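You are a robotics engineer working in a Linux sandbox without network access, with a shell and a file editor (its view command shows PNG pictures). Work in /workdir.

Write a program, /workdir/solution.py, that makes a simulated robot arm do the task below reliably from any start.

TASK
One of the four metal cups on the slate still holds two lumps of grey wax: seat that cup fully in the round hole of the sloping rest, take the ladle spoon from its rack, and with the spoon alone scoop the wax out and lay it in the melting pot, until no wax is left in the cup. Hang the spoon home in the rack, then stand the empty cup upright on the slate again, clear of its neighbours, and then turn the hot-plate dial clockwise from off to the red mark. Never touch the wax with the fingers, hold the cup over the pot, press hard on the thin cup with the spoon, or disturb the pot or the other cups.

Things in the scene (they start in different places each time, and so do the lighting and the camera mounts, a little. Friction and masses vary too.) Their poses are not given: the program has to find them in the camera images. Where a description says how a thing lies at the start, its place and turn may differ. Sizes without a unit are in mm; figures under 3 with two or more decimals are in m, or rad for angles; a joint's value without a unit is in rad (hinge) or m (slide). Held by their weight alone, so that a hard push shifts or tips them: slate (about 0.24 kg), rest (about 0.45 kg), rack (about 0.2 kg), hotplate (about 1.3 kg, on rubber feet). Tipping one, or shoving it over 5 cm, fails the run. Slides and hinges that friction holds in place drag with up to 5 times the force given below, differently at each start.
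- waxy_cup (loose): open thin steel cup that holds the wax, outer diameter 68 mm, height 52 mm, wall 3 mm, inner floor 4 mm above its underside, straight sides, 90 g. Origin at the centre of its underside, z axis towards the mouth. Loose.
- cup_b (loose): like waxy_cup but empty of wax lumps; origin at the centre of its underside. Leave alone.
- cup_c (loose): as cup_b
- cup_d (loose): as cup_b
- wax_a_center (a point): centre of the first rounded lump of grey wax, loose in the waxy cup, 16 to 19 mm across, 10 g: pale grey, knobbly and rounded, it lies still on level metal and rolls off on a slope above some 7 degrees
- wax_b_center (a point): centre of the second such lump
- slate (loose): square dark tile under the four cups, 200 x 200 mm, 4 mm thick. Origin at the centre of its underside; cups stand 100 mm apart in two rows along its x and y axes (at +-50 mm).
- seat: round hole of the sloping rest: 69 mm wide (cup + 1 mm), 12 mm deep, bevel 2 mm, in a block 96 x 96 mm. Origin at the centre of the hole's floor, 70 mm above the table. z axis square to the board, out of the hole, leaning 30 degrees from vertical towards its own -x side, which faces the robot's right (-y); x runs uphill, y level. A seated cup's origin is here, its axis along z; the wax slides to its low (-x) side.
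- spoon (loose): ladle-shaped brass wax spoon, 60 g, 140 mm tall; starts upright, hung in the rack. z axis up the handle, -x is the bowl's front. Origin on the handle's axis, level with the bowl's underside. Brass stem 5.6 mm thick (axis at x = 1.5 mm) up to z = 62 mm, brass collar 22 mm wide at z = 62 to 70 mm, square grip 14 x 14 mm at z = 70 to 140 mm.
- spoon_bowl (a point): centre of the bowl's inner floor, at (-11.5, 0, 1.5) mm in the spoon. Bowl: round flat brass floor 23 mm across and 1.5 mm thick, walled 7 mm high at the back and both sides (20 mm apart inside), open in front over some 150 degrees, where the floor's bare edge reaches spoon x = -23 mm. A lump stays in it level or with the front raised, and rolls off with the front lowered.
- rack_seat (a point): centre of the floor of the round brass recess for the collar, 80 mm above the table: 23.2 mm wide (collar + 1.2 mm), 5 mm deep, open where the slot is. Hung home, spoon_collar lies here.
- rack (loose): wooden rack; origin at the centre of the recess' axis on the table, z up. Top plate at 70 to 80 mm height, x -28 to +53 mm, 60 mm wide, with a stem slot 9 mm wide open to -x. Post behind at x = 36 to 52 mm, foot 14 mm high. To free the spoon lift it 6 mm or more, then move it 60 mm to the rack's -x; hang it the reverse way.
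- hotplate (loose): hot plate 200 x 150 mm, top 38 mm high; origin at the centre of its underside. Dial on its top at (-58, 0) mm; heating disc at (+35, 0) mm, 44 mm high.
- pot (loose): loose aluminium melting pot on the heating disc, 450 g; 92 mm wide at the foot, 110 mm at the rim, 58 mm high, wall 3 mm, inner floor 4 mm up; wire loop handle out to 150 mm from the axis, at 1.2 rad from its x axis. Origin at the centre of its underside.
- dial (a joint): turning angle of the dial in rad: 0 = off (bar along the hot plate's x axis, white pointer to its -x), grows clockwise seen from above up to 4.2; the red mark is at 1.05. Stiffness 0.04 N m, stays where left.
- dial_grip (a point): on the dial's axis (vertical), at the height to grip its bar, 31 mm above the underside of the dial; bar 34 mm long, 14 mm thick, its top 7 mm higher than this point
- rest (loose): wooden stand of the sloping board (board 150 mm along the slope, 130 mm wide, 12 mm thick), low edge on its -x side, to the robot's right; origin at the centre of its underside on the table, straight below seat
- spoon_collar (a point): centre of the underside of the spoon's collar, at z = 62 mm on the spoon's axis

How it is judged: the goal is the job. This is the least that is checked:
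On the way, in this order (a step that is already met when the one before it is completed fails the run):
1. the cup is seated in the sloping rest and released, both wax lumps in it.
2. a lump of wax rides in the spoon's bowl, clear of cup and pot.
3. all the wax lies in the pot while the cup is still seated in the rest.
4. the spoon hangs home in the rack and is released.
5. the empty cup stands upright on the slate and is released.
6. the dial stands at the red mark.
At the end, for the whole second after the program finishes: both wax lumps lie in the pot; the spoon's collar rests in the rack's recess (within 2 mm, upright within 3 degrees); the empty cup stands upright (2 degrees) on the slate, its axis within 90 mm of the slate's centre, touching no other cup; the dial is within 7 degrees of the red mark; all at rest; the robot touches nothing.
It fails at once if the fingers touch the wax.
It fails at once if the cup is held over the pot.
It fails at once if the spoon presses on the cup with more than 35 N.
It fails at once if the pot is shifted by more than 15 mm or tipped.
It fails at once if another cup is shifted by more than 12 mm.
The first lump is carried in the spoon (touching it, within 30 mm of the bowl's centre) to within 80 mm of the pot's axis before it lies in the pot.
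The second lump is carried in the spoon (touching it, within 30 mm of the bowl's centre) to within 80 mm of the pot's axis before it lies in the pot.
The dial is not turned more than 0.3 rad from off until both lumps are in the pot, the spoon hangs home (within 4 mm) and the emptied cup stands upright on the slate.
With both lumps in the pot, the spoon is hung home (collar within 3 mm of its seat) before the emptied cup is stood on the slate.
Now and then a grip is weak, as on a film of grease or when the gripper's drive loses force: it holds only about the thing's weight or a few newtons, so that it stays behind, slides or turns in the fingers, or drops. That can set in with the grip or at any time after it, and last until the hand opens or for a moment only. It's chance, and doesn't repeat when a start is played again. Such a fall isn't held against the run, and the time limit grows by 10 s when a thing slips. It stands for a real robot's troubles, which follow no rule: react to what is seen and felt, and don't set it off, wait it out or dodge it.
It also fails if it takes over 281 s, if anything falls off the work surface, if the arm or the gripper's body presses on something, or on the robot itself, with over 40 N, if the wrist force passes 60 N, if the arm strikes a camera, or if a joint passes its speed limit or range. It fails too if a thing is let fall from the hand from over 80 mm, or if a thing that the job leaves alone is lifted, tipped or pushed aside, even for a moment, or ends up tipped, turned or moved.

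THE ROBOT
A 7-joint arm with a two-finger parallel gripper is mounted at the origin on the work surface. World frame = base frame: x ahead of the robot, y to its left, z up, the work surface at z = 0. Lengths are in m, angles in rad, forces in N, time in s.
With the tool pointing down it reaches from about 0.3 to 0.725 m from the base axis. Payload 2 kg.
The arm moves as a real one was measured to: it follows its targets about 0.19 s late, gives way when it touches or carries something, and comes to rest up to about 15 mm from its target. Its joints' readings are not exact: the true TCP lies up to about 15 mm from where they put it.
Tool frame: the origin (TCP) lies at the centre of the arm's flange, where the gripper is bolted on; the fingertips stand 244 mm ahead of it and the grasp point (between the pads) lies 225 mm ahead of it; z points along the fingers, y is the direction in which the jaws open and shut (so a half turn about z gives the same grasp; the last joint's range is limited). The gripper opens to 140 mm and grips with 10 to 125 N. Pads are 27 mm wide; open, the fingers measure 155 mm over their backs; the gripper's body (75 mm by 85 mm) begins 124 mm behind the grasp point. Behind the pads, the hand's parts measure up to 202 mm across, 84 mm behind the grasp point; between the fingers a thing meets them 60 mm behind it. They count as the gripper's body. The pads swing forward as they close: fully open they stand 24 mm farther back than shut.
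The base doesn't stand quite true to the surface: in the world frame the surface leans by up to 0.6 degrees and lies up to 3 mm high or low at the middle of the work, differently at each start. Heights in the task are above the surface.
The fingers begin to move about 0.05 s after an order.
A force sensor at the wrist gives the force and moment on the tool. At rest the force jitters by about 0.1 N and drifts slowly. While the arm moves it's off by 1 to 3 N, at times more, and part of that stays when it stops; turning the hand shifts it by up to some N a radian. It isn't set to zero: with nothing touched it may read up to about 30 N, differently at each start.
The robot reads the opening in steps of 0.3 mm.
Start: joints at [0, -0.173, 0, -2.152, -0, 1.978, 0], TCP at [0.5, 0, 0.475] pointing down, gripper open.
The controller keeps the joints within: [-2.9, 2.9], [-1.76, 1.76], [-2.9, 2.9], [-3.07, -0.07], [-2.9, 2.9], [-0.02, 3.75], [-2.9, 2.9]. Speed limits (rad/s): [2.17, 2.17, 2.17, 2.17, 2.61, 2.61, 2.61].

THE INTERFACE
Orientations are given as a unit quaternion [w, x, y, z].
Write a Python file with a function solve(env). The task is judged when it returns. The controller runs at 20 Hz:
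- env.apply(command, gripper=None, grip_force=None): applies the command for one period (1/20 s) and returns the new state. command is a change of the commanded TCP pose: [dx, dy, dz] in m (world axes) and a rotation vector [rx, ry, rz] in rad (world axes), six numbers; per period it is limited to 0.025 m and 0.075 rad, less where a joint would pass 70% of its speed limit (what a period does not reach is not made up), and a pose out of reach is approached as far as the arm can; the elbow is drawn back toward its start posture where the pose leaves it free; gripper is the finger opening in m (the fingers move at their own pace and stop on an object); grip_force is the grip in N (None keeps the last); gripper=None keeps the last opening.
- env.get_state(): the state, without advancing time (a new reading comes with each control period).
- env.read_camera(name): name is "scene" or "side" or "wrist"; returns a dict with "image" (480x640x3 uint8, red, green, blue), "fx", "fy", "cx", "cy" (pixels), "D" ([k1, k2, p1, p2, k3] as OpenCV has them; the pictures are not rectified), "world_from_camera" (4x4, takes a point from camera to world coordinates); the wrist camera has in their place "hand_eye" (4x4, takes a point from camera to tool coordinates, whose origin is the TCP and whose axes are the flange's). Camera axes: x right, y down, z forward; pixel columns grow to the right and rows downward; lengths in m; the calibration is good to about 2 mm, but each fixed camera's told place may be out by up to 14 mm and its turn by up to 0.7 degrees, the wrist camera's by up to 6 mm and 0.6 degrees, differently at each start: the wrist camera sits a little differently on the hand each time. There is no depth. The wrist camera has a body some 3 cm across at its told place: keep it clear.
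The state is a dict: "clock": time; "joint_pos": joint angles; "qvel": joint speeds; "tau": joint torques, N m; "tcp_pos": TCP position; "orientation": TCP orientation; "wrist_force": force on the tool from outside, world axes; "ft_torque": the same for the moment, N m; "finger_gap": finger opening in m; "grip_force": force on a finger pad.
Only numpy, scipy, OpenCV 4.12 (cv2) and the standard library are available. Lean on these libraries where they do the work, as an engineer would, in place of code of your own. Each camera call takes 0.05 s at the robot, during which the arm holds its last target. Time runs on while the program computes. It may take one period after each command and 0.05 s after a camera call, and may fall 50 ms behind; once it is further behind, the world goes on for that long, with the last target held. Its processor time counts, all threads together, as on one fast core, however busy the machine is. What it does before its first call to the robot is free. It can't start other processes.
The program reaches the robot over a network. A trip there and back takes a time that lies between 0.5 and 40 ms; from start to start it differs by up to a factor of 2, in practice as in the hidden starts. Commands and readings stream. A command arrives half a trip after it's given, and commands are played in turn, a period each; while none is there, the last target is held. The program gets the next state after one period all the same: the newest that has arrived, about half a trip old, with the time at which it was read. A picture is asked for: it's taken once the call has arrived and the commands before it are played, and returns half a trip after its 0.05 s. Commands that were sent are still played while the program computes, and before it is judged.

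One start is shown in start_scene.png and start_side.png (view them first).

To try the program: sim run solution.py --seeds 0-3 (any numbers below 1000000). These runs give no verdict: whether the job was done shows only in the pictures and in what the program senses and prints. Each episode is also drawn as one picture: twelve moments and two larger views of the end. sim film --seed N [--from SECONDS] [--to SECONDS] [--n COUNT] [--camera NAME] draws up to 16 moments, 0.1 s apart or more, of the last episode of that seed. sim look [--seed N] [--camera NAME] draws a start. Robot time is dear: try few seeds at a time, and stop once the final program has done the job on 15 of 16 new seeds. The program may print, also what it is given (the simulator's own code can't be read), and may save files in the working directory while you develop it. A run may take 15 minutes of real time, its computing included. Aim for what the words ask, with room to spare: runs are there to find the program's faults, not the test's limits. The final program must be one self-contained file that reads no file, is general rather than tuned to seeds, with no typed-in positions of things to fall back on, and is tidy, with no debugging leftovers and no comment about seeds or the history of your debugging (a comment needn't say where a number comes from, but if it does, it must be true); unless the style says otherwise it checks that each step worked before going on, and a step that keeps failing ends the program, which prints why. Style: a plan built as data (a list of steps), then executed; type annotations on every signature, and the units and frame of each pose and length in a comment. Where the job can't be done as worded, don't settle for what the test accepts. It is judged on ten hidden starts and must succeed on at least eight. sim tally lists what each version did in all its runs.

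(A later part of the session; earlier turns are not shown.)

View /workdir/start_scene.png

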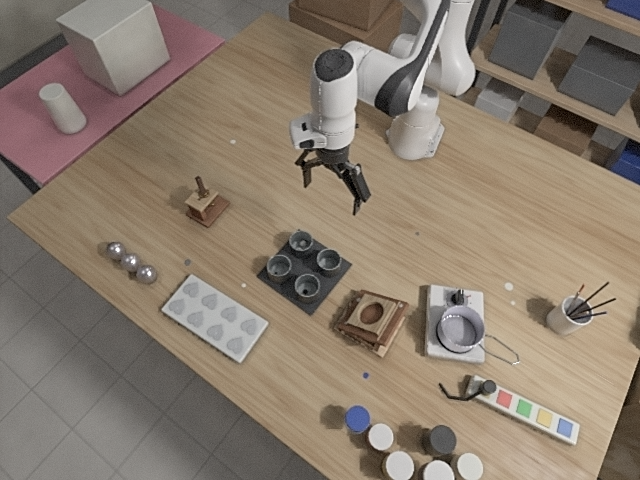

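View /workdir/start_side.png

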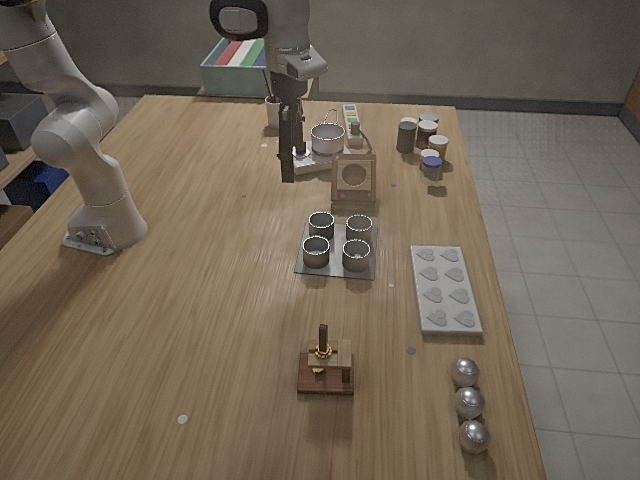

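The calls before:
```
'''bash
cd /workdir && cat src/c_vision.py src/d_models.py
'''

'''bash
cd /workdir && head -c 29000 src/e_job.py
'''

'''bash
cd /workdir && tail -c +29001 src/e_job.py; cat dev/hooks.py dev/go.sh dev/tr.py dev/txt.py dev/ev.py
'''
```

```text

# ---------------------------------------------------------------- vision

# Image channels: brightness, redness against the table's wood, thin bright lines, the yellow of brass.
LIGHT, RED, RIDGE, BRASS = range(4)


class View:
    """One picture, its derived channels and its camera."""

    def __init__(self, shot: dict[str, Any], camera: Pose) -> None:
        self.camera = camera  # camera to the frame in which things are sought, m
        self.focal = np.array([shot["fx"], shot["fy"]], np.float32)   # px
        self.centre = np.array([shot["cx"], shot["cy"]], np.float32)  # px
        self.radial = float(shot["D"][0]), float(shot["D"][1])
        self.rgb = cv2.GaussianBlur(shot["image"].astype(np.float32), (0, 0), 0.8)
        table = np.median(self.rgb[::8, ::8], (0, 1))
        red, green, blue = cv2.split(self.rgb / table[1])
        self.channels = cv2.merge([green, 6 * (red - green * (table[0] / table[1])),
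                                   green - cv2.GaussianBlur(green, (0, 0), 3), 3 * (green - blue) / (green + 0.1)])

    def project(self, points: Array) -> Array:
        """Pixels (..., 2) of points (..., 3), m."""
        local = transform(inverse(self.camera).astype(points.dtype), points)
        ray = local[..., :2] / np.maximum(local[..., 2:], 0.01)
        r2 = np.minimum(ray[..., :1] ** 2 + ray[..., 1:] ** 2, 2)
        return ray * (1 + r2 * (self.radial[0] + r2 * self.radial[1])) * self.focal + self.centre

    def sample(self, pixels: Array) -> Array:
        """Channel values (rows, columns, 4) at pixels (rows, columns, 2)."""
        return cv2.remap(self.channels, pixels.astype(np.float32), None, cv2.INTER_LINEAR,
                         borderMode=cv2.BORDER_REPLICATE)


@dataclass
class Edges:
    """Points on a thing's edges, in its own frame, m."""
    point: Array    # (n, 3)
    along: Array    # (n, 3) direction of the edge
    out: Array      # (n, 3) direction away from the solid
    skirt: Array    # (n,) height of the side below; where the side shows, the outline is at its foot
    channel: Array  # (n,) channel in which the edge shows
    rise: Array     # (n,) +1 if that channel grows outwards, -1 if it falls

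    def __add__(self, other: Edges) -> Edges:
        return Edges(*(np.concatenate(pair) for pair in zip(vars(self).values(), vars(other).values())))

    def __getitem__(self, keep: Array | slice) -> Edges:
        return Edges(*(column[keep] for column in vars(self).values()))


def edges(point: Array, along: Array, out: Array, skirt: float, channel: int, rise: int) -> Edges:
    """Edges from points and a skirt given in mm, in the thing's frame."""
    ones = np.ones(len(point), int)
    return Edges(point * MM, along * ones[:, None], out * ones[:, None], skirt * MM * ones,
                 channel * ones, rise * ones)


def line(a: Sequence[float], b: Sequence[float], out: Sequence[float], channel: int, rise: int,
         count: int = 12, skirt: float = 0.0) -> Edges:
    """Straight edge from a to b, mm in the thing's frame."""
    span = np.subtract(b, a, dtype=float)
    return edges(a + np.linspace(0.1, 0.9, count)[:, None] * span, span / np.linalg.norm(span),
                 np.array(out, float), skirt, channel, rise)


def rectangle(x0: float, x1: float, half_y: float, z: float, channel: int, rise: int,
              count: int = 12, skirt: float = 0.0) -> Edges:
    """Outline of a block whose top is at z, mm in the thing's frame."""
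    corners = [(x0, -half_y, z), (x1, -half_y, z), (x1, half_y, z), (x0, half_y, z)]
    outs = [(0, -1, 0), (1, 0, 0), (0, 1, 0), (-1, 0, 0)]
    sides = [line(corners[i], corners[(i + 1) % 4], outs[i], channel, rise, count, skirt) for i in range(4)]
    return sum(sides[1:], sides[0])


def circle(centre: Sequence[float], radius: float, channel: int, rise: int, count: int = 40,
           skirt: float = 0.0, hole: bool = False, arc: tuple[float, float] = (0, 360)) -> Edges:
    """Level circle, mm in the thing's frame; arc in degrees from its x axis."""
    angle = (arc[0] + (np.arange(count) + 0.5) / count * (arc[1] - arc[0])) * DEG
    radial = np.c_[np.cos(angle), np.sin(angle), 0 * angle]
    return edges(centre + radius * radial, np.cross([0, 0, 1], radial), -radial if hole else radial,
                 skirt, channel, rise)


@dataclass
class Model:
    """How a thing looks: its edges, and the boxes (two corners, mm, own frame) that can hide them."""
    edges: Edges
    boxes: Sequence[tuple[Sequence[float], Sequence[float]]] = ()

    def seen_from(self, eye: Array) -> Edges:
        """The edges that show from a point in the thing's frame, m."""
        point = self.edges.point.copy()
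        point[:, 2] -= self.edges.skirt * (np.sum((eye - point) * self.edges.out, 1) > 0)
        shows = np.ones(len(point), bool)
        for box in self.boxes:
            crossing = (np.array(box)[:, None] * MM - point) / (eye - point + 1e-9)
            enter, leave = crossing.min(0).max(1), crossing.max(0).min(1)
            shows &= (enter > leave) | (enter < 0.01)
        return replace(self.edges, point=point)[shows]


def search(view: View, model: Model, guess: Pose, offsets: Array, angles: Iterable[float], width: float,
           axis: Sequence[float] = (0, 0, 1)) -> tuple[Pose, float]:
    """Best pose, and its contrast, among the guess shifted by offsets (n, 3; m) and turned about an
    axis by angles (rad). The contrast is taken between points width (m) to either side of the edges."""
    best, best_score = guess, -np.inf
    for angle in angles:
        pose = displaced(guess, np.r_[0, 0, 0, angle * np.array(axis)])
        shown = model.seen_from(place_in(pose, view.camera))
        ridge = shown.channel == RIDGE
        values = []
        for side in (np.where(ridge, 0, shown.rise), -shown.rise):
            points = transform(pose, shown.point + width * side[:, None] * shown.out)
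            pixels = view.project(points.astype(np.float32) + offsets.astype(np.float32)[:, None])
            values.append(view.sample(pixels)[:, np.arange(len(points)), shown.channel])
        scores = np.clip(values[0] - values[1], -0.3, 0.3).mean(1) / 0.3
        if scores.max() > best_score:
            best, best_score = shift(*offsets[scores.argmax()]) @ pose, float(scores.max())
    return best, best_score


def grid(*axes: Iterable[float]) -> Array:
    return np.array(list(itertools.product(*axes)))


def span(reach: float, step: float) -> Array:
    return np.arange(-round(reach / step), round(reach / step) + 1) * step


def match_edges(view: View, model: Model, pose: Pose, reach: float) -> tuple[Array, Array, Array, int]:
    """Seeks each edge point within reach (px) across its edge. Returns, for those found, the points
    (thing's frame, m), the pixels and the unit normals in the picture; and how many were sought."""
    shown = model.seen_from(place_in(pose, view.camera))
    pixel, ahead, outside = (view.project(transform(pose, shown.point + MM * direction))
                             for direction in (0, shown.along, shown.out))
    tangent = (ahead - pixel) / (np.linalg.norm(ahead - pixel, axis=1, keepdims=True) + 1e-9)
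    normal = tangent[:, ::-1] * [1, -1]
    normal *= (np.sign(np.sum(normal * (outside - pixel), 1)) * shown.rise)[:, None]
    across = span(reach + 1, 0.5)
    rows = np.arange(len(pixel))
    profile = np.mean([view.sample((pixel + slide * tangent)[:, None] + across[:, None] * normal[:, None])
                       for slide in (-1.2, 0, 1.2)], 0)[rows, :, shown.channel]
    response = np.where(shown.channel[:, None] == RIDGE, 0.5 * profile[:, 1:-1], profile[:, 2:] - profile[:, :-2])
    peak = 1 + np.argmax((response * np.exp(-0.5 * (across[1:-1] / reach) ** 2))[:, 1:-1], 1)
    for _ in range(2):
        peak = np.clip(peak + np.argmax([response[rows, peak + k] for k in (-1, 0, 1)], 0) - 1,
                       1, response.shape[1] - 2)
    before, top, after = (response[rows, peak + k] for k in (-1, 0, 1))
    offset = across[peak + 1] + 0.25 * (before - after) / np.minimum(before - 2 * top + after, -1e-9)
    inside = np.all((pixel > 4) & (pixel < np.array(view.channels.shape[1::-1]) - 5), 1)
    found = inside & (top > 0.015) & (top >= before) & (top >= after)
    return shown.point[found], (pixel + offset[:, None] * normal)[found], normal[found], int(inside.sum())


def fit(sights: Sequence[tuple[View, Model]], guess: Pose, freedom: Sequence[float],
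        reaches: Sequence[float] = (4, 3, 2)) -> tuple[Pose, float]:
    """Pose that lays the models on the pictures' edges, and the share of edge points that agree.
    freedom: how far the guess may be out, x y z (m) and about x y z (rad), in the parent's axes."""
    scale, state, share = np.array(freedom), np.zeros(6), 0.0
    for reach in reaches:
        matches = [match_edges(view, model, displaced(guess, state * scale), reach) for view, model in sights]

        def misses(x: Array) -> Array:
            pose = displaced(guess, x * scale)
            return np.concatenate([np.sum((view.project(transform(pose, points)) - pixels) * normals, 1)
                                   for (view, _), (points, pixels, normals, _) in zip(sights, matches)])

        def costs(x: Array) -> Array:
            """Cauchy-weighted misses, px, followed by the pull towards the guess."""
            miss = misses(x) * 3 / reach
            return np.r_[np.sign(miss) * np.sqrt(np.log1p(miss ** 2)) * reach / 3, 1.5 * x]

        state = least_squares(costs, state, max_nfev=10).x
        share = np.sum(np.abs(misses(state)) < 1.2) / max(sum(match[3] for match in matches), 1)
    return displaced(guess, state * scale), float(share)


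# ---------------------------------------------------------------- how the things look
# All in mm, each in the thing's own frame. Blur moves an edge some 0.5 mm towards its dark side, which
# the close-range models allow for.

CUP_SPOTS = [(x, y) for x in (-50, 50) for y in (-50, 50)]  # in the slate's frame
SLATE_OUTLINE = Model(rectangle(-100, 100, 100, 4, LIGHT, 1, skirt=4))
SLATE = Model(sum((circle((x, y, 56), 32.5, RIDGE, 1, 24) for x, y in CUP_SPOTS), SLATE_OUTLINE.edges),
              [((x - 32, y - 32, 4), (x + 32, y + 32, 50)) for x, y in CUP_SPOTS])
CUP = Model(circle((0, 0, 52), 32.5, RIDGE, 1, 72))
STRAY_CUP = Model(CUP.edges[::2] + circle((0, 0, 52), 34, BRASS, 1, 18))

REST = Model(rectangle(-75, 75, 65, 0, RED, -1, skirt=12) + rectangle(-48, 48, 48, 12, RED, 1, skirt=12)
             + circle((0, 0, 10), 34.5, RED, 1, 60, skirt=10, hole=True))  # from afar, in the seat's frame
BLOCK = rectangle(-48.4, 48.4, 48.4, 12, LIGHT, -1)
BOARD_AND_BLOCK = rectangle(-75.5, 73.4, 64.5, 0, RED, -1) + BLOCK[:12] + BLOCK[24:]  # a batten hides the uphill edge
EMPTY_SEAT = Model(BOARD_AND_BLOCK + circle((0, 0, 10), 33.8, LIGHT, -1, 48, hole=True, arc=(70, 290)))
FILLED_SEAT = Model(BOARD_AND_BLOCK + CUP.edges[::2], [((-30, -30, 13), (30, 30, 51))])

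RACK_FOOT = Model(rectangle(-49, 62, 44.5, 14, RED, -1, skirt=14), [((-28, -30, 70), (53, 30, 80))])
PLATE = rectangle(-28.3, 53, 30.3, 80, LIGHT, -1)
RACK = Model(RACK_FOOT.edges + PLATE[:7] + PLATE[29:41] + PLATE[43:], RACK_FOOT.boxes)  # plate against foot only
HUNG_HANDLE = Model(rectangle(-6.8, 6.8, 6.8, 158, LIGHT, 1, 10)[:30])  # its top, in the rack's frame
RACK_WITH_SPOON = Model(RACK.edges + HUNG_HANDLE.edges, [*RACK.boxes, ((-6, -6, 88), (6, 6, 157))])

BOWL = Model(circle((0, 0, 1), 11.5, BRASS, -1, 40, arc=(50, 310)))  # about the centre of its underside
# The spoon between the fingers, about the point of its axis where it is gripped.
HELD_HANDLE = Model(line((7, -6, 40), (7, 6, 40), (1, 0, 0), LIGHT, 1))
HELD_SPOON = Model(HELD_HANDLE.edges + circle((-11.5, 0, -99), 11.5, BRASS, -1, 30, arc=(50, 310))
                   + circle((0, 0, -38), 11, BRASS, -1, 4, arc=(140, 160))
                   + circle((0, 0, -38), 11, BRASS, -1, 4, arc=(200, 220)))

HOTPLATE = Model(rectangle(-98, 98, 73, 38, RED, 1, skirt=12), [((-10, -45, 44), (80, 45, 102))])
POINTER = Model(rectangle(-14.3, -0.7, 1.7, 38, LIGHT, -1, 8))  # about the centre of the dial's underside


def fingertips(gap: float) -> Model:
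    """Outline of the pads as the wrist camera sees it, in the hand frame, at a finger gap (m)."""
    half = gap / MM / 2
    z, parts = 81 - np.sqrt(100 ** 2 - (half - 5) ** 2), []  # the pads swing back on 100 mm links
    for side in (-1, 1):
        inner, outer = side * (half + 0.6), side * (half + 7)
        parts += [line((-13.5, inner, z), (-13.5, outer, z), (0, 0, -1), LIGHT, 1, 10),
                  line((-13.5, inner, z), (5, inner, z), (0, 0, -1), LIGHT, 1),
                  line((-13.5, outer, z), (-13.5, outer, z + 40), (0, side, 0), LIGHT, 1)]
    return Model(sum(parts[1:], parts[0]))


def find_lumps(view: View, cup: Pose, sloping: bool) -> list[tuple[Array, float]]:
    """The two places in a cup that look most like a pale ball, best first: centre (cup frame, m) and
    score (0 to 1). In a sloping cup only the low half is searched."""
    axis = span(36 * MM, 0.5 * MM)
    plane = np.stack(np.broadcast_arrays(axis[:, None], axis, 12.5 * MM), -1)
    light = np.log(view.sample(view.project(transform(cup, plane)))[..., LIGHT] + 0.05)
    eye = place_in(cup, view.camera)
    at_mouth = plane + (eye - plane) * (52 * MM - plane[..., 2:]) / (eye[2] - plane[..., 2:])
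    slope = np.stack(np.gradient(light, 0.5), -1) * (np.linalg.norm(at_mouth[..., :2], axis=-1) < 29 * MM)[..., None]
    slope = (slope / (np.linalg.norm(slope, axis=-1, keepdims=True) + 0.06)).astype(np.float32)

    around = np.stack(np.broadcast_arrays(span(12, 0.5)[:, None], span(12, 0.5)), -1)  # mm
    distance = np.linalg.norm(around, axis=-1) + 1e-9
    outward = around / distance[..., None]
    sectors = []
    for angle in np.arange(6) * 60 * DEG:
        weight = np.exp(-0.5 * ((distance - 7.5) / 1.2) ** 2) * np.maximum(outward @ [np.cos(angle), np.sin(angle)], 0) ** 2
        sectors.append(sum(cv2.filter2D(slope[..., k], -1, -outward[..., k] * weight / weight.sum()) for k in range(2)))
    score = np.sort(sectors, 0)[:3].mean(0)  # a ball darkens towards its edge all the way round
    score[np.linalg.norm(plane[..., :2], axis=-1) > 24.5 * MM] = -1
    if sloping:
        score[plane[..., 0] > 0] = -1
    lumps = []
    for _ in range(2):
        best = np.unravel_index(score.argmax(), score.shape)
        lumps.append((plane[best], float(score[best])))
        score[np.linalg.norm(plane - plane[best], axis=-1) < 14 * MM] = -1
    return lumps


def bowl_is_covered(view: View, bowl: Pose) -> bool:
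    """Whether something grey hides the brass of the spoon's bowl."""
    points = grid((-5 * MM, -2 * MM, MM), span(3 * MM, 3 * MM), [8 * MM])
    return bool(np.median(view.sample(view.project(transform(bowl, points))[None])[..., BRASS]) < 0.4)
```

```text

# ---------------------------------------------------------------- the job

CUP_GRIP = shift(z=39 * MM)        # hand in the cup's frame
SPOON_GRIP = shift(z=100 * MM)     # hand in the spoon's frame
DIAL_GRIP = shift(z=41 * MM)       # hand in the dial's frame
SPOON_HOME = shift(z=18 * MM)      # spoon in the rack's frame
BOWL_CENTRE = shift(x=-11.5 * MM)  # centre of the bowl's underside in the spoon's frame
DIAL = shift(-58 * MM, 0, 38 * MM)  # in the hot plate's frame
POT = shift(35 * MM, 0, 44 * MM)    # in the hot plate's frame
# Spoon waypoints in the frame of the hung spoon: collar clear of the recess; stem clear of the slot; and a
# place beside the rack where the spoon in the fingers shows against the table.
LIFTED, SLOT_MOUTH, BESIDE_RACK = shift(z=13 * MM), shift(-65 * MM, 0, 13 * MM), shift(-90 * MM, -70 * MM, 75 * MM)
CUP_GAP, SPOON_GAP = 92 * MM, 80 * MM  # finger gaps for coming and going
HAND_HEIGHT, SPOON_HEIGHT = 0.21, 0.265  # world z of the hand, m, that clears everything: empty, with the spoon
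BOWL_REACH = 19.5 * MM  # of the bowl's centre from the cup's axis, when its edge meets the wall
FLOOR = 4.6 * MM        # z of the bowl's centre in the cup's frame, when its dipped lip lies on the floor
DIP = turn(y=-3 * DEG)  # of the bowl, front down, while it slides on the floor
CARRY = 15 * DEG        # front raised, so that a lump rolls to the back of the bowl
RED_MARK = 1.05         # rad, clockwise
# How far a guess may be out in a fit: x, y, z (m) and about them (rad).
FREE = (0.01, 0.01, 0.01, 0.02, 0.02, 0.1)
STANDING = (0.01, 0.01, 0.004, 0.015, 0.015, 0.1)
SLIDING = (0.01, 0.01, 1e-4, 1e-4, 1e-4, 0.1)
SHIFTED = (0.005, 0.005, 0.005, 1e-4, 1e-4, 1e-4)


def locate(view: View, model: Model, guess: Pose, reach: float, name: str,
           freedom: Sequence[float] = FREE, agree: float = 0.45) -> Pose:
    """A thing's pose from a guess that may be out by reach (m). Fails if under a share agree of its edges fit."""
    if reach > 20 * MM:
        offsets = grid(span(reach, 4 * MM), span(reach, 4 * MM), span(8 * MM, 8 * MM))
        guess, reach = search(view, model, guess, offsets, span(12 * DEG, 4 * DEG), 4 * MM)[0], 4 * MM
    offsets = grid(span(reach, MM), span(reach, MM), span(4 * MM * (freedom[2] > MM), 4 * MM)) @ guess[:3, :3].T
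    pose, share = fit([(view, model)], search(view, model, guess, offsets, [0], 2.5 * MM)[0], freedom)
    require(share > agree, f"cannot make out the {name} ({share:.0%} of its edges seen)")
    return pose


@dataclass(frozen=True)
class Hanging:
    """What was measured when the spoon was taken from its place, for putting it back."""
    hand: Pose   # hand holding the hung spoon, world
    rack: Pose   # rack as seen with the spoon lifted, world
    spoon: Pose  # gripped point of the spoon as seen beside the rack, hand frame


class Job:
    """What is known of the scene, and the steps of the job. Poses are in the world frame as the joints read
    it, m. Those readings are not true, so each thing is measured again from close to where it is handled."""

    def __init__(self, env: Any) -> None:
        self.env, self.arm = env, Arm(env)
        self.mount = np.eye(4)  # correction of the wrist camera's told place, hand frame
        self.slate = self.hotplate = self.seat = self.rack = np.eye(4)
        self.cup = np.eye(4)    # the waxy cup where it was last seen
        self.spot = np.eye(4)   # its place on the slate
        self.stand = np.eye(4)  # where it last stood upright
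        self.grip = np.eye(4)   # hand in the frame of the thing it holds
        self.hanging: Hanging | None = None
        self.handle_home: Array | None = None  # handle's top as it hung at the start, rack frame, m
        self.slipped = False    # the last failure was a slip
        self.delivered = 0      # lumps laid in the pot

    # ---- looking and getting about

    def look(self) -> View:
        shot = self.env.read_camera("wrist")
        self.arm.state = self.env.get_state()
        return View(shot, self.arm.hand @ self.mount @ TOOL_TO_HAND @ shot["hand_eye"])

    def look_at_hand(self) -> View:
        """A wrist view for finding things in the hand frame."""
        shot = self.env.read_camera("wrist")
        return View(shot, self.mount @ TOOL_TO_HAND @ shot["hand_eye"])

    def look_from(self, hand: Pose, speed: float = 0.2, height: float = 0.0) -> View:
        """A wrist view from a hand pose, reached at a speed (m/s) and no less than a height (m, world z)."""
        self.travel(hand, height, speed)
        self.arm.settle(2 * MM, 1.0)
        return self.look()

    def travel(self, hand: Pose, height: float, speed: float = 0.2) -> None:
        """To a hand pose at a speed (m/s), going across at no less than a height (m, world z)."""
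        if np.linalg.norm((hand - self.arm.goal)[:2, 3]) > 20 * MM:
            for end in (self.arm.goal, hand):
                if end[2, 3] < height - 5 * MM:
                    self.arm.move(shift(z=height - end[2, 3]) @ end, speed)
        self.arm.move(hand, speed)

    @property
    def load(self) -> Pose:
        """The thing in the hand."""
        return self.arm.hand @ inverse(self.grip)

    # ---- finding things

    def survey(self) -> None:
        """Finds the four stands roughly, anywhere within reach, in the scene camera's picture."""
        shot = self.env.read_camera("scene")
        view = View(shot, shot["world_from_camera"])
        places = grid(np.arange(0.28, 0.78, 0.012), span(0.6, 0.012), [0])
        places = places[np.linalg.norm(places, axis=1) < 0.78]
        sloping = upright((0, 0, 70 * MM), 90 * DEG) @ turn(y=-30 * DEG)
        found = []
        for name, model, stance in (("slate", SLATE_OUTLINE, np.eye(4)), ("hot plate", HOTPLATE, np.eye(4)),
                                    ("rest", REST, sloping), ("rack", RACK_FOOT, np.eye(4))):
            pose, _ = search(view, Model(model.edges[::2]), stance, places, span(40 * DEG, 10 * DEG), 10 * MM)
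            pose, score = search(view, model, pose, grid(span(15 * MM, 3 * MM), span(15 * MM, 3 * MM), [0]),
                                 span(12 * DEG, 3 * DEG), 5 * MM)
            require(score > 0.3, f"the scene camera does not show the {name}")
            places = places[np.linalg.norm(places[:, :2] - pose[:2, 3], axis=1) > 0.16]
            found.append(pose)
        self.slate, self.hotplate, self.seat, self.rack = found

    def calibrate(self) -> None:
        """Finds where the wrist camera sits from the fingertips, seen against bare table near the base."""
        things = np.array([pose[:2, 3] for pose in (self.slate, self.hotplate, self.seat, self.rack)])
        bearing = max(span(30 * DEG, 10 * DEG),
                      key=lambda b: np.linalg.norm(things - 0.3 * np.array([np.cos(b), np.sin(b)]), axis=1).min())
        self.arm.move(turn(z=bearing) @ shift(0.33, 0, HAND_HEIGHT) @ turn(y=25 * DEG))
        sights, self.mount = [], np.eye(4)
        for gap in (100 * MM, OPEN):
            pads = fingertips(self.arm.fingers(gap))
            sights.append((self.look_at_hand(), pads))
        offsets = grid(span(9 * MM, MM), span(9 * MM, MM), span(8 * MM, 2 * MM))
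        guess, _ = search(*sights[0], np.eye(4), offsets, [0], 2 * MM)
        pose, share = fit(sights, guess, (5 * MM, 5 * MM, 5 * MM, 1e-5, 1e-5, 0.005))
        require(share > 0.6, "cannot make out the fingertips")
        self.mount = inverse(pose)

    def find_hotplate(self) -> None:
        view = self.look_from(self.hotplate @ shift(0.05, 0, HAND_HEIGHT))
        self.hotplate = locate(view, HOTPLATE, self.hotplate, 64 * MM, "hot plate")

    def find_seat(self) -> None:
        view = self.look_from(self.seat @ shift(0.03, 0, 0.15))
        self.seat = locate(view, EMPTY_SEAT, self.seat, 64 * MM, "seat", agree=0.55)
        view = self.look_from(self.seat @ CUP_GRIP @ shift(z=14 * MM), 0.12)
        self.seat = locate(view, EMPTY_SEAT, self.seat, 5 * MM, "seat")
        self.arm.move(self.seat @ shift(z=0.13))

    def find_waxy_cup(self) -> None:
        yaw = heading(self.seat)
        view = self.look_from(upright(self.slate[:3, 3], yaw) @ shift(0.07, 0, 0.18))
        self.slate = locate(view, SLATE, self.slate, 64 * MM, "slate")
        spots = [self.slate @ upright((x * MM, y * MM, 4 * MM), yaw - heading(self.slate)) for x, y in CUP_SPOTS]
        scores = [sum(score for _, score in find_lumps(view, spot, False)) for spot in spots]
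        require(max(scores) > sorted(scores)[-2] + 0.1, "no cup clearly holds the wax")
        self.cup = self.spot = self.stand = spots[int(np.argmax(scores))]

    # ---- the cup

    def take_cup(self) -> None:
        """Grips the cup from outside and eases it 16 mm along its axis, checking that it comes."""
        arm = self.arm
        arm.gap = CUP_GAP
        view = self.look_from(self.cup @ CUP_GRIP @ shift(z=45 * MM), 0.15)
        self.cup = locate(view, CUP, self.cup, 12 * MM, "cup", SHIFTED)
        arm.move(self.cup @ CUP_GRIP, 0.06)
        arm.settle(patience=1.2)
        self.grip = CUP_GRIP
        arm.grasp(68 * MM)
        self.cup = locate(self.look(), CUP, self.cup, 4 * MM, "cup", SHIFTED, 0.35)
        self.grip = inverse(self.cup) @ arm.hand
        arm.move(arm.goal @ shift(z=16 * MM), 0.03)
        self.check_cup()

    def check_cup(self) -> None:
        """Measures the cup in the fingers again."""
        try:
            cup = locate(self.look_at_hand(), CUP, inverse(self.grip), 4 * MM, "cup", SHIFTED, 0.35)
        except StepFailed as failure:
            raise Slipped("the cup is not where it was in the fingers") from failure
        if np.linalg.norm(place_in(inverse(self.grip), cup)) > 5 * MM:
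            raise Slipped("the cup has moved in the fingers")
        self.grip = inverse(cup)

    def press_cup_in(self, start: Pose, depth: float) -> bool:
        """Feels the cup down into the hole from a pose, by at most depth (m). Returns whether it is home."""
        arm, axis = self.arm, self.seat[:3, 2]
        arm.move(start @ self.grip, 0.03)
        arm.settle(patience=1.2)
        zero = arm.pause(0.2)
        if arm.press(-depth * axis, 2, zero):
            arm.press(-16 * MM * axis, 6, zero, soft=self.seat[:3, :2].T)
        arm.relax()
        return bool(place_in(self.seat, self.load)[2] < 4 * MM)

    def cup_is_seated(self) -> bool:
        """Looks at the rest from where the hand is, and updates the poses of seat and cup."""
        view = self.look()
        self.seat = locate(view, FILLED_SEAT, self.seat, 8 * MM, "rest", agree=0.35)
        self.cup = locate(view, CUP, self.seat, 12 * MM, "cup", SHIFTED)
        off = place_in(self.seat, self.cup)
        return bool(np.linalg.norm(off[:2]) < 2.5 * MM and off[2] < 3 * MM)

    def seat_cup(self) -> None:
        arm = self.arm
        if np.linalg.norm(place_in(self.seat, self.cup)) > 6 * MM:
            self.take_cup()
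            self.lift_cup()
            arm.move(self.seat @ shift(-10 * MM, 0, 50 * MM) @ self.grip, 0.14, 0.4)
            arm.move(self.seat @ shift(z=17 * MM) @ self.grip, 0.05)
            self.check_cup()
            tries = ((0, 0), (-3, 0), (3, 0), (0, 3), (0, -3))  # mm, across the hole
            require(any(self.press_cup_in(self.seat @ shift(x * MM, y * MM, 17 * MM), 23 * MM) for x, y in tries),
                    "the cup does not go into the hole")
            arm.pause(0.2)
            arm.release(CUP_GAP)
        else:
            self.look_from(self.seat @ CUP_GRIP @ shift(z=45 * MM), 0.12)
        require(self.cup_is_seated(), "the cup is not fully seated")
        arm.move(self.seat @ shift(z=0.1), 0.1)
        view = self.look_from(self.seat @ shift(0.07, 0, 0.13))
        self.seat = self.cup = locate(view, FILLED_SEAT, self.seat, 6 * MM, "seated cup")
        require(find_lumps(view, self.cup, True)[1][1] > 0.17, "the seated cup does not hold two lumps")

    def lift_cup(self) -> None:
        """Raises the cup clear of the rest, or of the other cups."""
        off = place_in(self.seat, self.load)
        if np.linalg.norm(off[:2]) < 50 * MM and off[2] < 45 * MM:
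            self.arm.move(self.arm.goal @ shift(z=50 * MM - off[2]), 0.08)
        elif self.load[2, 3] < self.spot[2, 3] + 70 * MM:
            self.arm.move(shift(z=self.spot[2, 3] + 75 * MM - self.load[2, 3]) @ self.arm.goal, 0.1)

    def lower_cup(self, place: Pose, margin: float) -> None:
        """Stands the cup at a place, feeling for the ground over the last margin (m), and lets go."""
        arm = self.arm
        if np.linalg.norm(place_in(place, self.load)[:2]) > 15 * MM:
            self.lift_cup()
            arm.move(place @ shift(z=65 * MM + margin) @ self.grip, 0.16, 0.5)
        if place_in(place, self.load)[2] > margin:
            arm.move(place @ shift(z=margin) @ self.grip, 0.08)
        zero = arm.pause(0.5)
        arm.press(-(place_in(place, self.load)[2] + 8 * MM) * place[:3, 2], 3, zero, 0.015)
        arm.release(CUP_GAP)
        self.cup = place

    def stand_cup(self) -> None:
        if np.linalg.norm(place_in(self.spot, self.cup)) > 12 * MM:
            self.arm.gap = CUP_GAP
            self.travel(self.cup @ shift(z=0.15), HAND_HEIGHT)
            self.take_cup()
            self.lower_cup(self.spot, 12 * MM)
            self.arm.move(self.arm.goal @ shift(z=0.06), 0.1)
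        view = self.look_from(self.spot @ shift(0.04, 0, 0.15))
        self.cup = locate(view, CUP, self.spot, 16 * MM, "cup on the slate", SHIFTED, 0.6)
        require(np.linalg.norm(place_in(self.spot, self.cup)) < 12 * MM, "the cup does not stand in its place")

    def recover_cup(self) -> None:
        """Puts the cup down at the nearest safe place if it is still in the fingers, and finds it again."""
        arm = self.arm
        arm.wary = False
        arm.relax()
        if arm.gap < 70 * MM:
            self.cup = self.load
        if arm.held:
            off = place_in(self.seat, self.cup)
            if np.linalg.norm(off[:2]) < 8 * MM and off[2] < 25 * MM:
                arm.press(-(off[2] + 3 * MM) * self.seat[:3, 2], 5, arm.pause(0.2), 0.02, self.seat[:3, :2].T)
            else:
                nearest = min((self.spot, self.stand), key=lambda place: np.linalg.norm(place_in(place, self.cup)))
                self.lower_cup(nearest, 30 * MM)
        arm.release(CUP_GAP)
        arm.move(arm.goal @ shift(z=0.06), 0.1)
        arm.gap = OPEN
        ground = shift(*(self.cup - self.spot)[:2, 3]) @ self.spot
        view = self.look_from(ground @ shift(0.05, 0, HAND_HEIGHT))
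        around = grid(span(0.16, 2.5 * MM), span(0.16, 2.5 * MM), [0])
        for x, y in CUP_SPOTS:
            other = transform(self.slate, (x * MM, y * MM, 4 * MM))
            if np.linalg.norm(other - self.spot[:3, 3]) > 50 * MM:
                around = around[np.linalg.norm(ground[:3, 3] + around - other, axis=1) > 50 * MM]
        on_rest = grid(span(30 * MM, 2 * MM), span(30 * MM, 2 * MM), (0, 6 * MM, 12 * MM)) @ self.seat[:3, :3].T
        (standing, level_score), (sloping, slope_score) = (
            search(view, STRAY_CUP, guess, offsets, [0], 3 * MM) for guess, offsets in ((ground, around), (self.seat, on_rest)))
        self.cup = locate(view, CUP, standing if level_score > slope_score else sloping, 3 * MM, "cup", SHIFTED, 0.5)
        if level_score > slope_score:
            self.stand = self.cup

    # ---- the spoon

    def sight_hung_spoon(self) -> float:
        """Looks at the spoon in the rack from just above it; returns how far its top is from home (m)."""
        view = self.look_from(self.rack @ SPOON_HOME @ SPOON_GRIP @ shift(z=25 * MM), 0.1)
        self.rack = locate(view, RACK_WITH_SPOON, self.rack, 4 * MM, "rack", STANDING)
        rack = locate(view, RACK, self.rack, 2 * MM, "rack", SLIDING)
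        top = place_in(rack, locate(view, HUNG_HANDLE, rack, 8 * MM, "spoon in the rack", SLIDING))
        if self.handle_home is None:
            self.handle_home = top
        return float(np.linalg.norm(top - self.handle_home))

    def sight_held_spoon(self) -> Pose:
        """The gripped point of the spoon in the hand frame, given that it can slide along and turn in the pads."""
        view = self.look_at_hand()
        offsets = grid([0], [0], np.arange(-45, 15) * MM)
        guess, _ = search(view, HELD_SPOON, np.eye(4), offsets, span(30 * DEG, 0.75 * DEG), 1.5 * MM, (0, 1, 0))
        return fit([(view, HELD_SPOON)], guess, (1e-5, 0.5 * MM, 5 * MM, 1e-5, 0.05, 1e-5), (3, 2))[0]

    def handle_height(self) -> float:
        """How far up in the fingers the spoon's handle sits, m."""
        offsets = grid([0], [0], span(20 * MM, 0.5 * MM))
        return float(search(self.look_at_hand(), HELD_HANDLE, np.eye(4), offsets, [0], MM)[0][2, 3])

    def take_spoon(self) -> None:
        arm = self.arm
        arm.gap = OPEN
        view = self.look_from(self.rack @ shift(0.02, 0, 0.22), height=HAND_HEIGHT)
        self.rack = locate(view, RACK_WITH_SPOON, self.rack, 64 * MM, "rack", STANDING)
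        arm.gap = SPOON_GAP
        view = self.look_from(self.rack @ SPOON_HOME @ SPOON_GRIP @ shift(z=80 * MM), 0.1)
        self.rack = locate(view, RACK_WITH_SPOON, self.rack, 6 * MM, "rack", STANDING)
        at_home = self.sight_hung_spoon() < 2 * MM
        arm.gap = 30 * MM
        arm.move(self.rack @ SPOON_HOME @ SPOON_GRIP, 0.05)
        arm.settle(patience=1.5)
        self.grip = SPOON_GRIP
        arm.grasp(14 * MM)
        hand, height = arm.hand, self.handle_height()
        self.grip = inverse(self.rack @ SPOON_HOME) @ hand
        arm.move(hand @ LIFTED, 0.02)
        arm.settle(patience=1.0)
        if self.handle_height() < height - 5 * MM:
            raise Slipped("the spoon stays behind in the rack")
        rack = locate(self.look(), RACK, self.rack, 3 * MM, "rack", SLIDING, 0.3)
        arm.move(hand @ SLOT_MOUTH, 0.05)
        arm.move(hand @ BESIDE_RACK, 0.15)
        spoon = self.sight_held_spoon()
        if at_home:
            self.hanging = Hanging(hand, rack, spoon if self.unmoved(spoon) else np.eye(4))
        self.check_spoon(spoon)

    @staticmethod
    def unmoved(spoon: Pose) -> bool:
        """Whether a sighting of the spoon in the hand frame agrees with how it was gripped."""
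        return bool(abs(spoon[2, 3]) < 9 * MM and abs(spoon[0, 2]) < 2.5 * DEG)

    def check_spoon(self, spoon: Pose) -> None:
        if not self.unmoved(spoon):
            raise Slipped("the spoon has moved in the fingers")

    def seat_collar(self, hung: Pose) -> None:
        """Lowers the collar into the recess; if it lands on the rim, circles under light pressure until it drops.
        hung is the hand pose at which the spoon should be home."""
        arm, up = self.arm, np.array([0.0, 0, 1])
        zero = arm.pause(0.2)
        require(arm.press(-22 * MM * up, 1.5, zero, 0.009), "the collar does not meet the rack")
        landed = depth = (arm.hand - hung)[2, 3]
        for t in np.arange(0, 10, PERIOD):
            if (arm.hand - hung)[2, 3] < max(2.5 * MM, landed - 2.5 * MM):
                break
            depth += np.clip((arm.state["wrist_force"] - zero) @ up - 2, -2, 2) * 0.003 * PERIOD
            radius, angle = 1.1 * MM * np.sqrt(t), 11 * np.sqrt(t)
            arm.step(shift(radius * np.cos(angle), radius * np.sin(angle), depth) @ hung, up[None])
        arm.relax()
        arm.press(-8 * MM * up, 2.5, zero, 0.009, ANY_WAY)

    def hang_spoon(self) -> None:
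        arm = self.arm
        if not arm.held:
            self.take_spoon()
        arm.wary = False
        known = self.hanging or Hanging(self.rack @ SPOON_HOME @ self.grip, self.rack, np.eye(4))
        self.travel(known.hand @ BESIDE_RACK, SPOON_HEIGHT if self.load[1, 3] > known.hand[1, 3] + 0.05 else 0)
        regrip = known.spoon @ inverse(self.sight_held_spoon())
        self.grip = inverse(self.rack @ SPOON_HOME) @ known.hand @ regrip
        arm.move(known.hand @ SLOT_MOUTH @ regrip, 0.12)
        arm.settle(patience=1.0)
        arm.move(known.hand @ LIFTED @ regrip, 0.04)
        arm.settle(0.5 * MM, 1.5)
        moved = locate(self.look(), RACK, known.rack, 3 * MM, "rack", SLIDING, 0.2) @ inverse(known.rack)
        hung = moved @ known.hand @ regrip
        arm.move(shift(z=11 * MM) @ hung, 0.02)
        self.seat_collar(hung)
        self.leave_spoon()

    def leave_spoon(self) -> None:
        self.arm.release(SPOON_GAP)
        off = self.sight_hung_spoon()
        self.arm.move(self.arm.goal @ shift(z=60 * MM), 0.12)
        require(off < 2 * MM, f"the spoon hangs {off / MM:.1f} mm from home")

    def free_spoon(self) -> None:
        """Gets the spoon out of the cup, or lets it go if it is lost or still over its recess."""
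        arm = self.arm
        arm.wary = False
        arm.relax()
        in_cup, in_rack = place_in(self.cup, self.bowl), place_in(self.rack @ SPOON_HOME, self.load)
        if not arm.held:
            arm.release(SPOON_GAP)
            arm.move(arm.goal @ shift(z=60 * MM), 0.1)
        elif np.linalg.norm(in_cup[:2]) < 35 * MM and in_cup[2] < 70 * MM:
            arm.move(shift(*(self.cup[:3, :3] @ (-0.2 * in_cup * (1, 1, 0)))) @ arm.goal, 0.02)
            arm.move(shift(*((85 * MM - in_cup[2]) * self.cup[:3, 2])) @ arm.goal, 0.07)
        elif np.linalg.norm(in_rack[:2]) < 45 * MM and in_rack[2] < 30 * MM:
            home = self.rack @ SPOON_HOME @ self.grip
            arm.move(shift(z=in_rack[2]) @ home, 0.04)
            arm.press(-(in_rack[2] + MM) * self.rack[:3, 2], 2.5, arm.pause(0.2))
            arm.release(SPOON_GAP)
            arm.move(arm.goal @ shift(z=85 * MM), 0.1)

    def recover_spoon(self) -> None:
        """Leaves the spoon in the rack, to be gripped afresh, unless it is well held."""
        self.free_spoon()
        if self.arm.held and (self.slipped or self.arm.weak):
            self.hang_spoon()

    def hold_spoon(self) -> None:
        if not self.arm.held:
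            self.take_spoon()

    # ---- the wax

    @property
    def bowl(self) -> Pose:
        return self.load @ BOWL_CENTRE

    def bowl_at(self, bowl: Pose) -> Pose:
        """Hand pose that puts the centre of the bowl's underside at a pose."""
        return bowl @ inverse(BOWL_CENTRE) @ self.grip

    def look_into_cup(self) -> list[tuple[Array, float]]:
        """Looks down the seated cup's axis, past the spoon; returns what find_lumps does."""
        view = self.look_from(self.bowl_at(self.cup @ shift(45 * MM, 0, 80 * MM)), height=SPOON_HEIGHT)
        self.seat = self.cup = locate(view, FILLED_SEAT, self.cup, 10 * MM, "seated cup")
        return find_lumps(view, self.cup, True)

    def touch_floor(self, x: float, y: float) -> Array:
        """Sets the bowl on the cup's floor at (x, y), cup frame, m, and corrects the grip by where it is then
        seen. Returns the wrist force without contact (N, world)."""
        arm = self.arm
        arm.move(self.bowl_at(self.cup @ shift(x, y, 70 * MM) @ DIP), 0.1)
        arm.move(self.bowl_at(self.cup @ shift(x, y, 18 * MM) @ DIP), 0.06)
        arm.settle(MM, 1.0)
        zero = arm.pause(0.2)
        require(arm.press(-26 * MM * self.cup[:3, 2], 1.8, zero, 0.01), "the spoon does not meet the cup's floor")
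        arm.relax()
        arm.pause(0.2)
        view = self.look()
        self.seat = self.cup = locate(view, FILLED_SEAT, self.cup, 3 * MM, "seated cup", agree=0.4)
        sunk = place_in(self.cup, self.bowl)[2] - FLOOR
        require(abs(sunk) < 9 * MM, "the spoon has come down on something other than the floor")
        bowl = locate(view, BOWL, shift(*(-sunk * self.cup[:3, 2])) @ self.bowl, 5 * MM, "spoon's bowl", SHIFTED)
        eye, seen = place_in(self.cup, view.camera), place_in(self.cup, bowl)
        onto_floor = (eye - seen) * (FLOOR - seen[2]) / (eye[2] - seen[2])
        self.grip = BOWL_CENTRE @ inverse(shift(*(self.cup[:3, :3] @ onto_floor)) @ bowl) @ arm.hand
        return zero

    def slide_under(self, start: Array, end: Array, zero: Array) -> None:
        """Slides the bowl over the floor from start to end (x, y; cup frame, m), pushing the lump against the
        wall until it mounts the lip. zero is the wrist force without contact (N, world)."""
        arm, cup = self.arm, self.cup
        normal, way = cup[:3, 2:3].T, (end - start) / np.linalg.norm(end - start)
        arm.move(self.bowl_at(cup @ shift(*start, FLOOR - 1.6 * MM) @ DIP), 0.02, soft=normal)
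        arm.press(cup[:3, :2] @ (end - start + MM * way), 4, zero, soft=normal)
        pushing = arm.goal
        for t in np.arange(0, 2, PERIOD):  # a lump that wedges is worked loose sideways
            if (end - place_in(cup, self.bowl)[:2]) @ way < 2 * MM:
                break
            arm.step(pushing @ shift(y=2.5 * MM * np.sin(2 * np.pi * t)), normal)
        else:
            raise StepFailed("the lump does not mount the spoon")
        arm.relax()

    def raise_lump(self, end: Array) -> None:
        """From the wall at end (x, y; cup frame, m), runs the lip up just clear of the wall, which keeps the lump
        on the bowl while the front is raised; then leaves the cup."""
        def path(u: float) -> Pose:
            knots = (0, 0.08, 0.58, 0.8, 1)
            pitch = np.interp(u, knots, (-3 * DEG, 0, 30 * DEG, 38 * DEG, 30 * DEG + CARRY))
            lip_height = np.interp(u, knots, (4, 6, 22, 34, 45)) * MM
            clearance = np.interp(u, knots, (0.5, 1, 2.2, 3, 3)) * MM
            y = end[1] * (1 - 0.6 * u)
            lip = shift(clearance - np.sqrt(BOWL_REACH ** 2 - y ** 2), y, lip_height) @ BOWL_CENTRE
            return self.bowl_at(self.cup @ lip @ turn(y=pitch) @ inverse(BOWL_CENTRE))

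        self.arm.move(path(0), 0.02)
        self.arm.follow(path, 5.5)
        self.arm.move(self.bowl_at(self.cup @ shift(-8 * MM, 0, 75 * MM) @ turn(y=30 * DEG + CARRY)), 0.04)

    def scoop(self) -> None:
        """Gets one lump onto the spoon and out of the cup."""
        self.arm.wary = True
        lumps = self.look_into_cup()
        self.check_spoon(self.sight_held_spoon())
        require(lumps[0][1] > 0.17, "no wax is to be seen in the cup")
        if self.delivered == 0 and lumps[1][1] > 0.17:
            # Of a pair, the lower lump is taken, straight downhill so that the bowl's side parts the two.
            y = np.clip(1.1 * min(lumps, key=lambda lump: abs(lump[0][1]))[0][1], -10 * MM, 10 * MM)
            start = np.array([6 * MM, y])
        else:
            # A single lump is pushed squarely against the wall, or it would roll aside.
            y = np.clip(0.8 * lumps[0][0][1], -10 * MM, 10 * MM)
            start = np.array([6 * MM, -0.3 * y])
        end = np.array([-np.sqrt(BOWL_REACH ** 2 - y ** 2), y])
        self.slide_under(start, end, self.touch_floor(start[0] + MM, start[1]))
        self.arm.wary = False  # a lump on the spoon is delivered before the grip is seen to
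        self.raise_lump(end)
        require(bowl_is_covered(self.look(), self.bowl), "the spoon came up empty")

    def lay_in_pot(self) -> None:
        """Carries the lump over, lowers the bowl into the pot and dips its front."""
        arm = self.arm
        pot = upright((self.hotplate @ POT)[:3, 3], heading(self.cup)) @ shift(x=5 * MM)
        above, low = pot @ shift(z=0.11), pot @ shift(z=(17 if self.delivered == 0 else 31) * MM)
        arm.move(shift(z=max(0.0, above[2, 3] - self.bowl[2, 3])) @ arm.goal, 0.06)
        arm.move(self.bowl_at(above @ turn(y=CARRY)), 0.11)
        require(bowl_is_covered(self.look(), self.bowl), "the lump was lost on the way to the pot")
        arm.move(self.bowl_at(low @ turn(y=CARRY)), 0.07)
        pitch = CARRY
        for target in (-25 * DEG, -40 * DEG):
            arm.follow(lambda u: self.bowl_at(low @ turn(y=pitch + u * (target - pitch))), 1.7)
            arm.pause(0.5)
            pitch, emptied = target, not bowl_is_covered(self.look(), self.bowl)
            if emptied:
                self.delivered += 1
                break
        arm.move(self.bowl_at(above @ turn(y=pitch)), 0.1)
        require(emptied, "the lump does not leave the spoon")

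    def transfer(self, count: int) -> None:
        """Brings the number of lumps in the pot to count."""
        if self.delivered < count:
            self.hold_spoon()
            self.scoop()
            self.lay_in_pot()

    def confirm_empty(self) -> None:
        require(self.look_into_cup()[0][1] < 0.3, "there is still wax in the cup")

    # ---- the dial

    def sight_dial(self) -> tuple[Pose, float]:
        """The dial's pose, x along its bar, and its angle (rad, clockwise from off), seen from above."""
        self.arm.gap = OPEN
        view = self.look_from(self.hotplate @ DIAL @ shift(0.06, 0, 0.12), height=0.15)
        self.hotplate = locate(view, HOTPLATE, self.hotplate, 10 * MM, "hot plate")
        offsets = grid(span(4 * MM, 0.5 * MM), span(4 * MM, 0.5 * MM), [0])
        guess, _ = search(view, POINTER, self.hotplate @ DIAL, offsets, -n
```

```text
p.arange(-10, 100, 3) * DEG, MM)
        dial = locate(view, POINTER, guess, 0, "dial", SLIDING)
        return dial, -heading(inverse(self.hotplate) @ dial)

    def turn_dial(self) -> None:
        arm = self.arm
        self.travel(self.hotplate @ DIAL @ shift(0.06, 0, HAND_HEIGHT - 0.04), HAND_HEIGHT)
        dial, angle = self.sight_dial()
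        arm.gap = 50 * MM
        dial = locate(self.look_from(dial @ DIAL_GRIP @ shift(z=34 * MM), 0.12), POINTER, dial, 4 * MM, "dial",
                      (0.004, 0.004, 1e-4, 1e-4, 1e-4, 1e-4))
        arm.move(dial @ DIAL_GRIP, 0.05)
        arm.settle(MM, 1.2)
        zero = arm.pause(0.2)
        arm.grasp(14 * MM)
        arm.wary = False
        start = arm.goal
        arm.follow(lambda u: start @ turn(z=(angle - RED_MARK) * u), 3, ANY_WAY,
                   lambda force: 0.003 * (force - zero - np.clip(force - zero, -2, 2)))
        arm.pause(0.6, ANY_WAY)
        self.leave_dial()
        angle = self.sight_dial()[1]
        require(abs(angle - RED_MARK) < 4 * DEG, f"the dial stands at {angle:.2f} rad")

    def leave_dial(self) -> None:
        self.arm.release(40 * MM)
        self.arm.move(self.arm.goal @ shift(z=70 * MM), 0.1)


@dataclass(frozen=True)
class Step:
    name: str
    action: Callable[[Job], None]                 # raises StepFailed if its check does not pass
    tries: int = 2
    recover: Callable[[Job], None] | None = None  # run before each further try


PLAN = [
    Step("survey the table", Job.survey),
    Step("calibrate the wrist camera", Job.calibrate),
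    Step("find the hot plate", Job.find_hotplate),
    Step("find the seat", Job.find_seat),
    Step("find the waxy cup", Job.find_waxy_cup),
    Step("seat the cup in the rest", Job.seat_cup, 4, Job.recover_cup),
    Step("take the spoon", Job.hold_spoon, 4, Job.recover_spoon),
    Step("move the first lump to the pot", partial(Job.transfer, count=1), 5, Job.recover_spoon),
    Step("move the second lump to the pot", partial(Job.transfer, count=2), 5, Job.recover_spoon),
    Step("see that the cup is empty", Job.confirm_empty),
    Step("hang the spoon in the rack", Job.hang_spoon, 3, Job.free_spoon),
    Step("stand the cup on the slate", Job.stand_cup, 4, Job.recover_cup),
    Step("turn the dial to the red mark", Job.turn_dial, 3, Job.leave_dial),
]


def run(step: Step, job: Job) -> bool:
    """Tries a step until it works or its tries are used up; returns whether it worked."""
    for attempt in range(step.tries):
        try:
            if attempt and step.recover:
                step.recover(job)
            step.action(job)
            return True
        except StepFailed as failure:
            job.slipped = isinstance(failure, Slipped)
            print(f"{job.arm.state['clock']:.1f} s: {step.name}: {failure}")
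    return False


def solve(env: Any) -> None:
    job = Job(env)
    for step in PLAN:
        if not run(step, job):
            print(f"Stopping: could not {step.name} in {step.tries} tries.")
            return
    print(f"Done after {job.arm.state['clock']:.0f} s.")

import pickle as _pk, os as _os, traceback as _tb, time as _time
np.set_printoptions(precision=2,suppress=True,linewidth=200)
class _Env:
    def __init__(s,e): s.e=e;s.log=[];s.shots=[];s.tag='';s.arm=None;s.notes=[]
    def get_state(s): return s.e.get_state()
    def apply(s,*a,**k):
        r=s.e.apply(*a,**k);s.log.append((r,s.arm.goal if s.arm else None,s.arm.load if s.arm else None,s.tag,s.arm.command));return r
    def read_camera(s,n):
        c=s.e.read_camera(n);s.shots.append((s.tag,n,c,s.e.get_state()));return c
_i=Arm.__init__
def _init(self,env): _i(self,env);env.arm=self
Arm.__init__=_init
_solve=solve
def solve(env):
    e=_Env(env);globals()['_E']=e
    try: _solve(e)
    except Exception: print(_tb.format_exc())
    k='%.5f'%e.shots[0][2]['world_from_camera'][0,3];print('KEY',k)
    _pk.dump((e.log,e.shots,e.notes),open('/workdir/data/k%s.pk'%k,'wb'))

def _t(): return '%.1f'%_E.arm.state['clock']
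def _say(*a): _E.text.append(' '.join(map(str,(_t(),)+a)))
_Env.text=[]
_fit=fit;_loc=locate;_nm=['?']
def fit(s,g,*a,**k):
    p,sh=_fit(s,g,*a,**k);v,m=s[-1];n=[k for k,x in globals().items() if x is m];n=n[0] if n else 'fingers'
    _E.notes.append((n,len(_E.shots)-1,v.camera,m.edges.__dict__,m.boxes,p,sh,_t()));_say(n,p[:3,3]*1e3,'yaw %.1f pitch %.1f share %.2f'%(heading(p)/DEG,p[0,2]/DEG,sh));return p,sh
_fl=find_lumps
def find_lumps(*a):
    r=_fl(*a);_say('lumps',*['%s %.2f'%(c[:2]*1e3,s) for c,s in r]);return r
_run=run
def run(step,job):
    _E.tag=step.name;_say('STEP',step.name);r=_run(step,job)
    if step is PLAN[-1] or not r: _E.notes.append(_E.text)
    return r
def _wrap(cls,name,f=lambda s,r:r):
    o=getattr(cls,name)
    def g(s,*a,**k): r=o(s,*a,**k);_say(name,f(s,r));return r
    setattr(cls,name,g)
_wrap(Job,'sight_hung_spoon',lambda s,r:round(r*1e3,2));_wrap(Job,'handle_height',lambda s,r:r*1e3);_wrap(Job,'sight_dial',lambda s,r:round(r[1]/DEG,1))
_wrap(Job,'cup_is_seated',lambda s,r:place_in(s.seat,s.cup)*1e3);_wrap(Job,'press_cup_in',lambda s,r:place_in(s.seat,s.load)*1e3)
_wrap(Job,'touch_floor',lambda s,r:s.grip[:3,3]*1e3);_wrap(Job,'slide_under',lambda s,r:place_in(s.cup,s.bowl)*1e3);_wrap(Job,'seat_collar',lambda s,r:place_in(s.hanging.hand,s.arm.hand)*1e3 if s.hanging else 0)
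#!/bin/bash
# go.sh seeds [extra file]
cd /workdir; cat src/*.py > solution.py; cat solution.py $2 dev/hooks.py > dev/run.py
sim run dev/run.py --seeds $1 > o.txt; python3 - <<'P'
import re,os
t=open('/workdir/o.txt').read();print(t)
for b in re.split(r'(?m)^seed ',t)[1:]:
    m=re.search(r'KEY ([\d.]+)',b)
    if m: os.rename(f'/workdir/data/k{m[1]}.pk',f'/workdir/data/r{b.split(":")[0]}.pk')
P
from lib import *
import sys
log,shots,notes=pickle.load(open(f'data/r{sys.argv[1]}.pk','rb'))
t0,t1,st=float(sys.argv[2]),float(sys.argv[3]),int(sys.argv[4]);L=float(sys.argv[5]) if len(sys.argv)>5 else .1
idx=[i for i,l in enumerate(log) if t0<=l[0]['clock']<=t1];H0=log[idx[0]][1];f0=log[idx[0]][0]['wrist_force']
for i in idx[::st]:
    s=log[i][0];h=inverse(H0)@tool(s)@inverse(TOOL_TO_HAND)@shift(z=-L);g=inverse(H0)@log[i-2][1]@shift(z=-L)
    print('%.2f'%s['clock'],'pos',np.round(h[:3,3]*1e3+[0,0,L*1e3],1),'err',np.round(difference(h,g)*1e3,1),'F',np.round((s['wrist_force']-f0)@H0[:3,:3],1),'%.1f %.0f'%(s['finger_gap']*1e3,s['grip_force']))
import pickle,sys,re
for r in sys.argv[2:]:
    n=pickle.load(open(f'/workdir/data/r{r}.pk','rb'))[2][-1];print('==',r);print('\n'.join(l for l in n if re.search(sys.argv[1],l)))
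from lib import *
import sys
for r in sys.argv[1:]:
    log,shots,notes=pickle.load(open(f'data/r{r}.pk','rb'))
    S=[l[0] for l in log];F=np.array([s['wrist_force'] for s in S]);t=np.array([s['clock'] for s in S]);d=np.linalg.norm(F-np.median(F,0),axis=1)
    print(r,'peaks',' '.join('%.1f:%.0f'%(t[i],d[i]) for i in range(10,len(d)-10) if d[i]>8 and d[i]==d[i-10:i+11].max()))
    g=np.array([s['grip_force'] for s in S]);gap=np.array([s['finger_gap'] for s in S])*1e3;last=(0,0);o=[]
    for i in range(3,len(g)-3):
        if (abs(g[i]-last[0])>5 or g[i]>1 and abs(gap[i]-last[1])>.5) and (np.ptp(g[i:i+3])<5 or last[0]>50 and 1<g[i]): last=g[i],gap[i];o.append('%.1f:%.0fN/%.1f'%(t[i],g[i],gap[i]))
    print('   ',*o)
```

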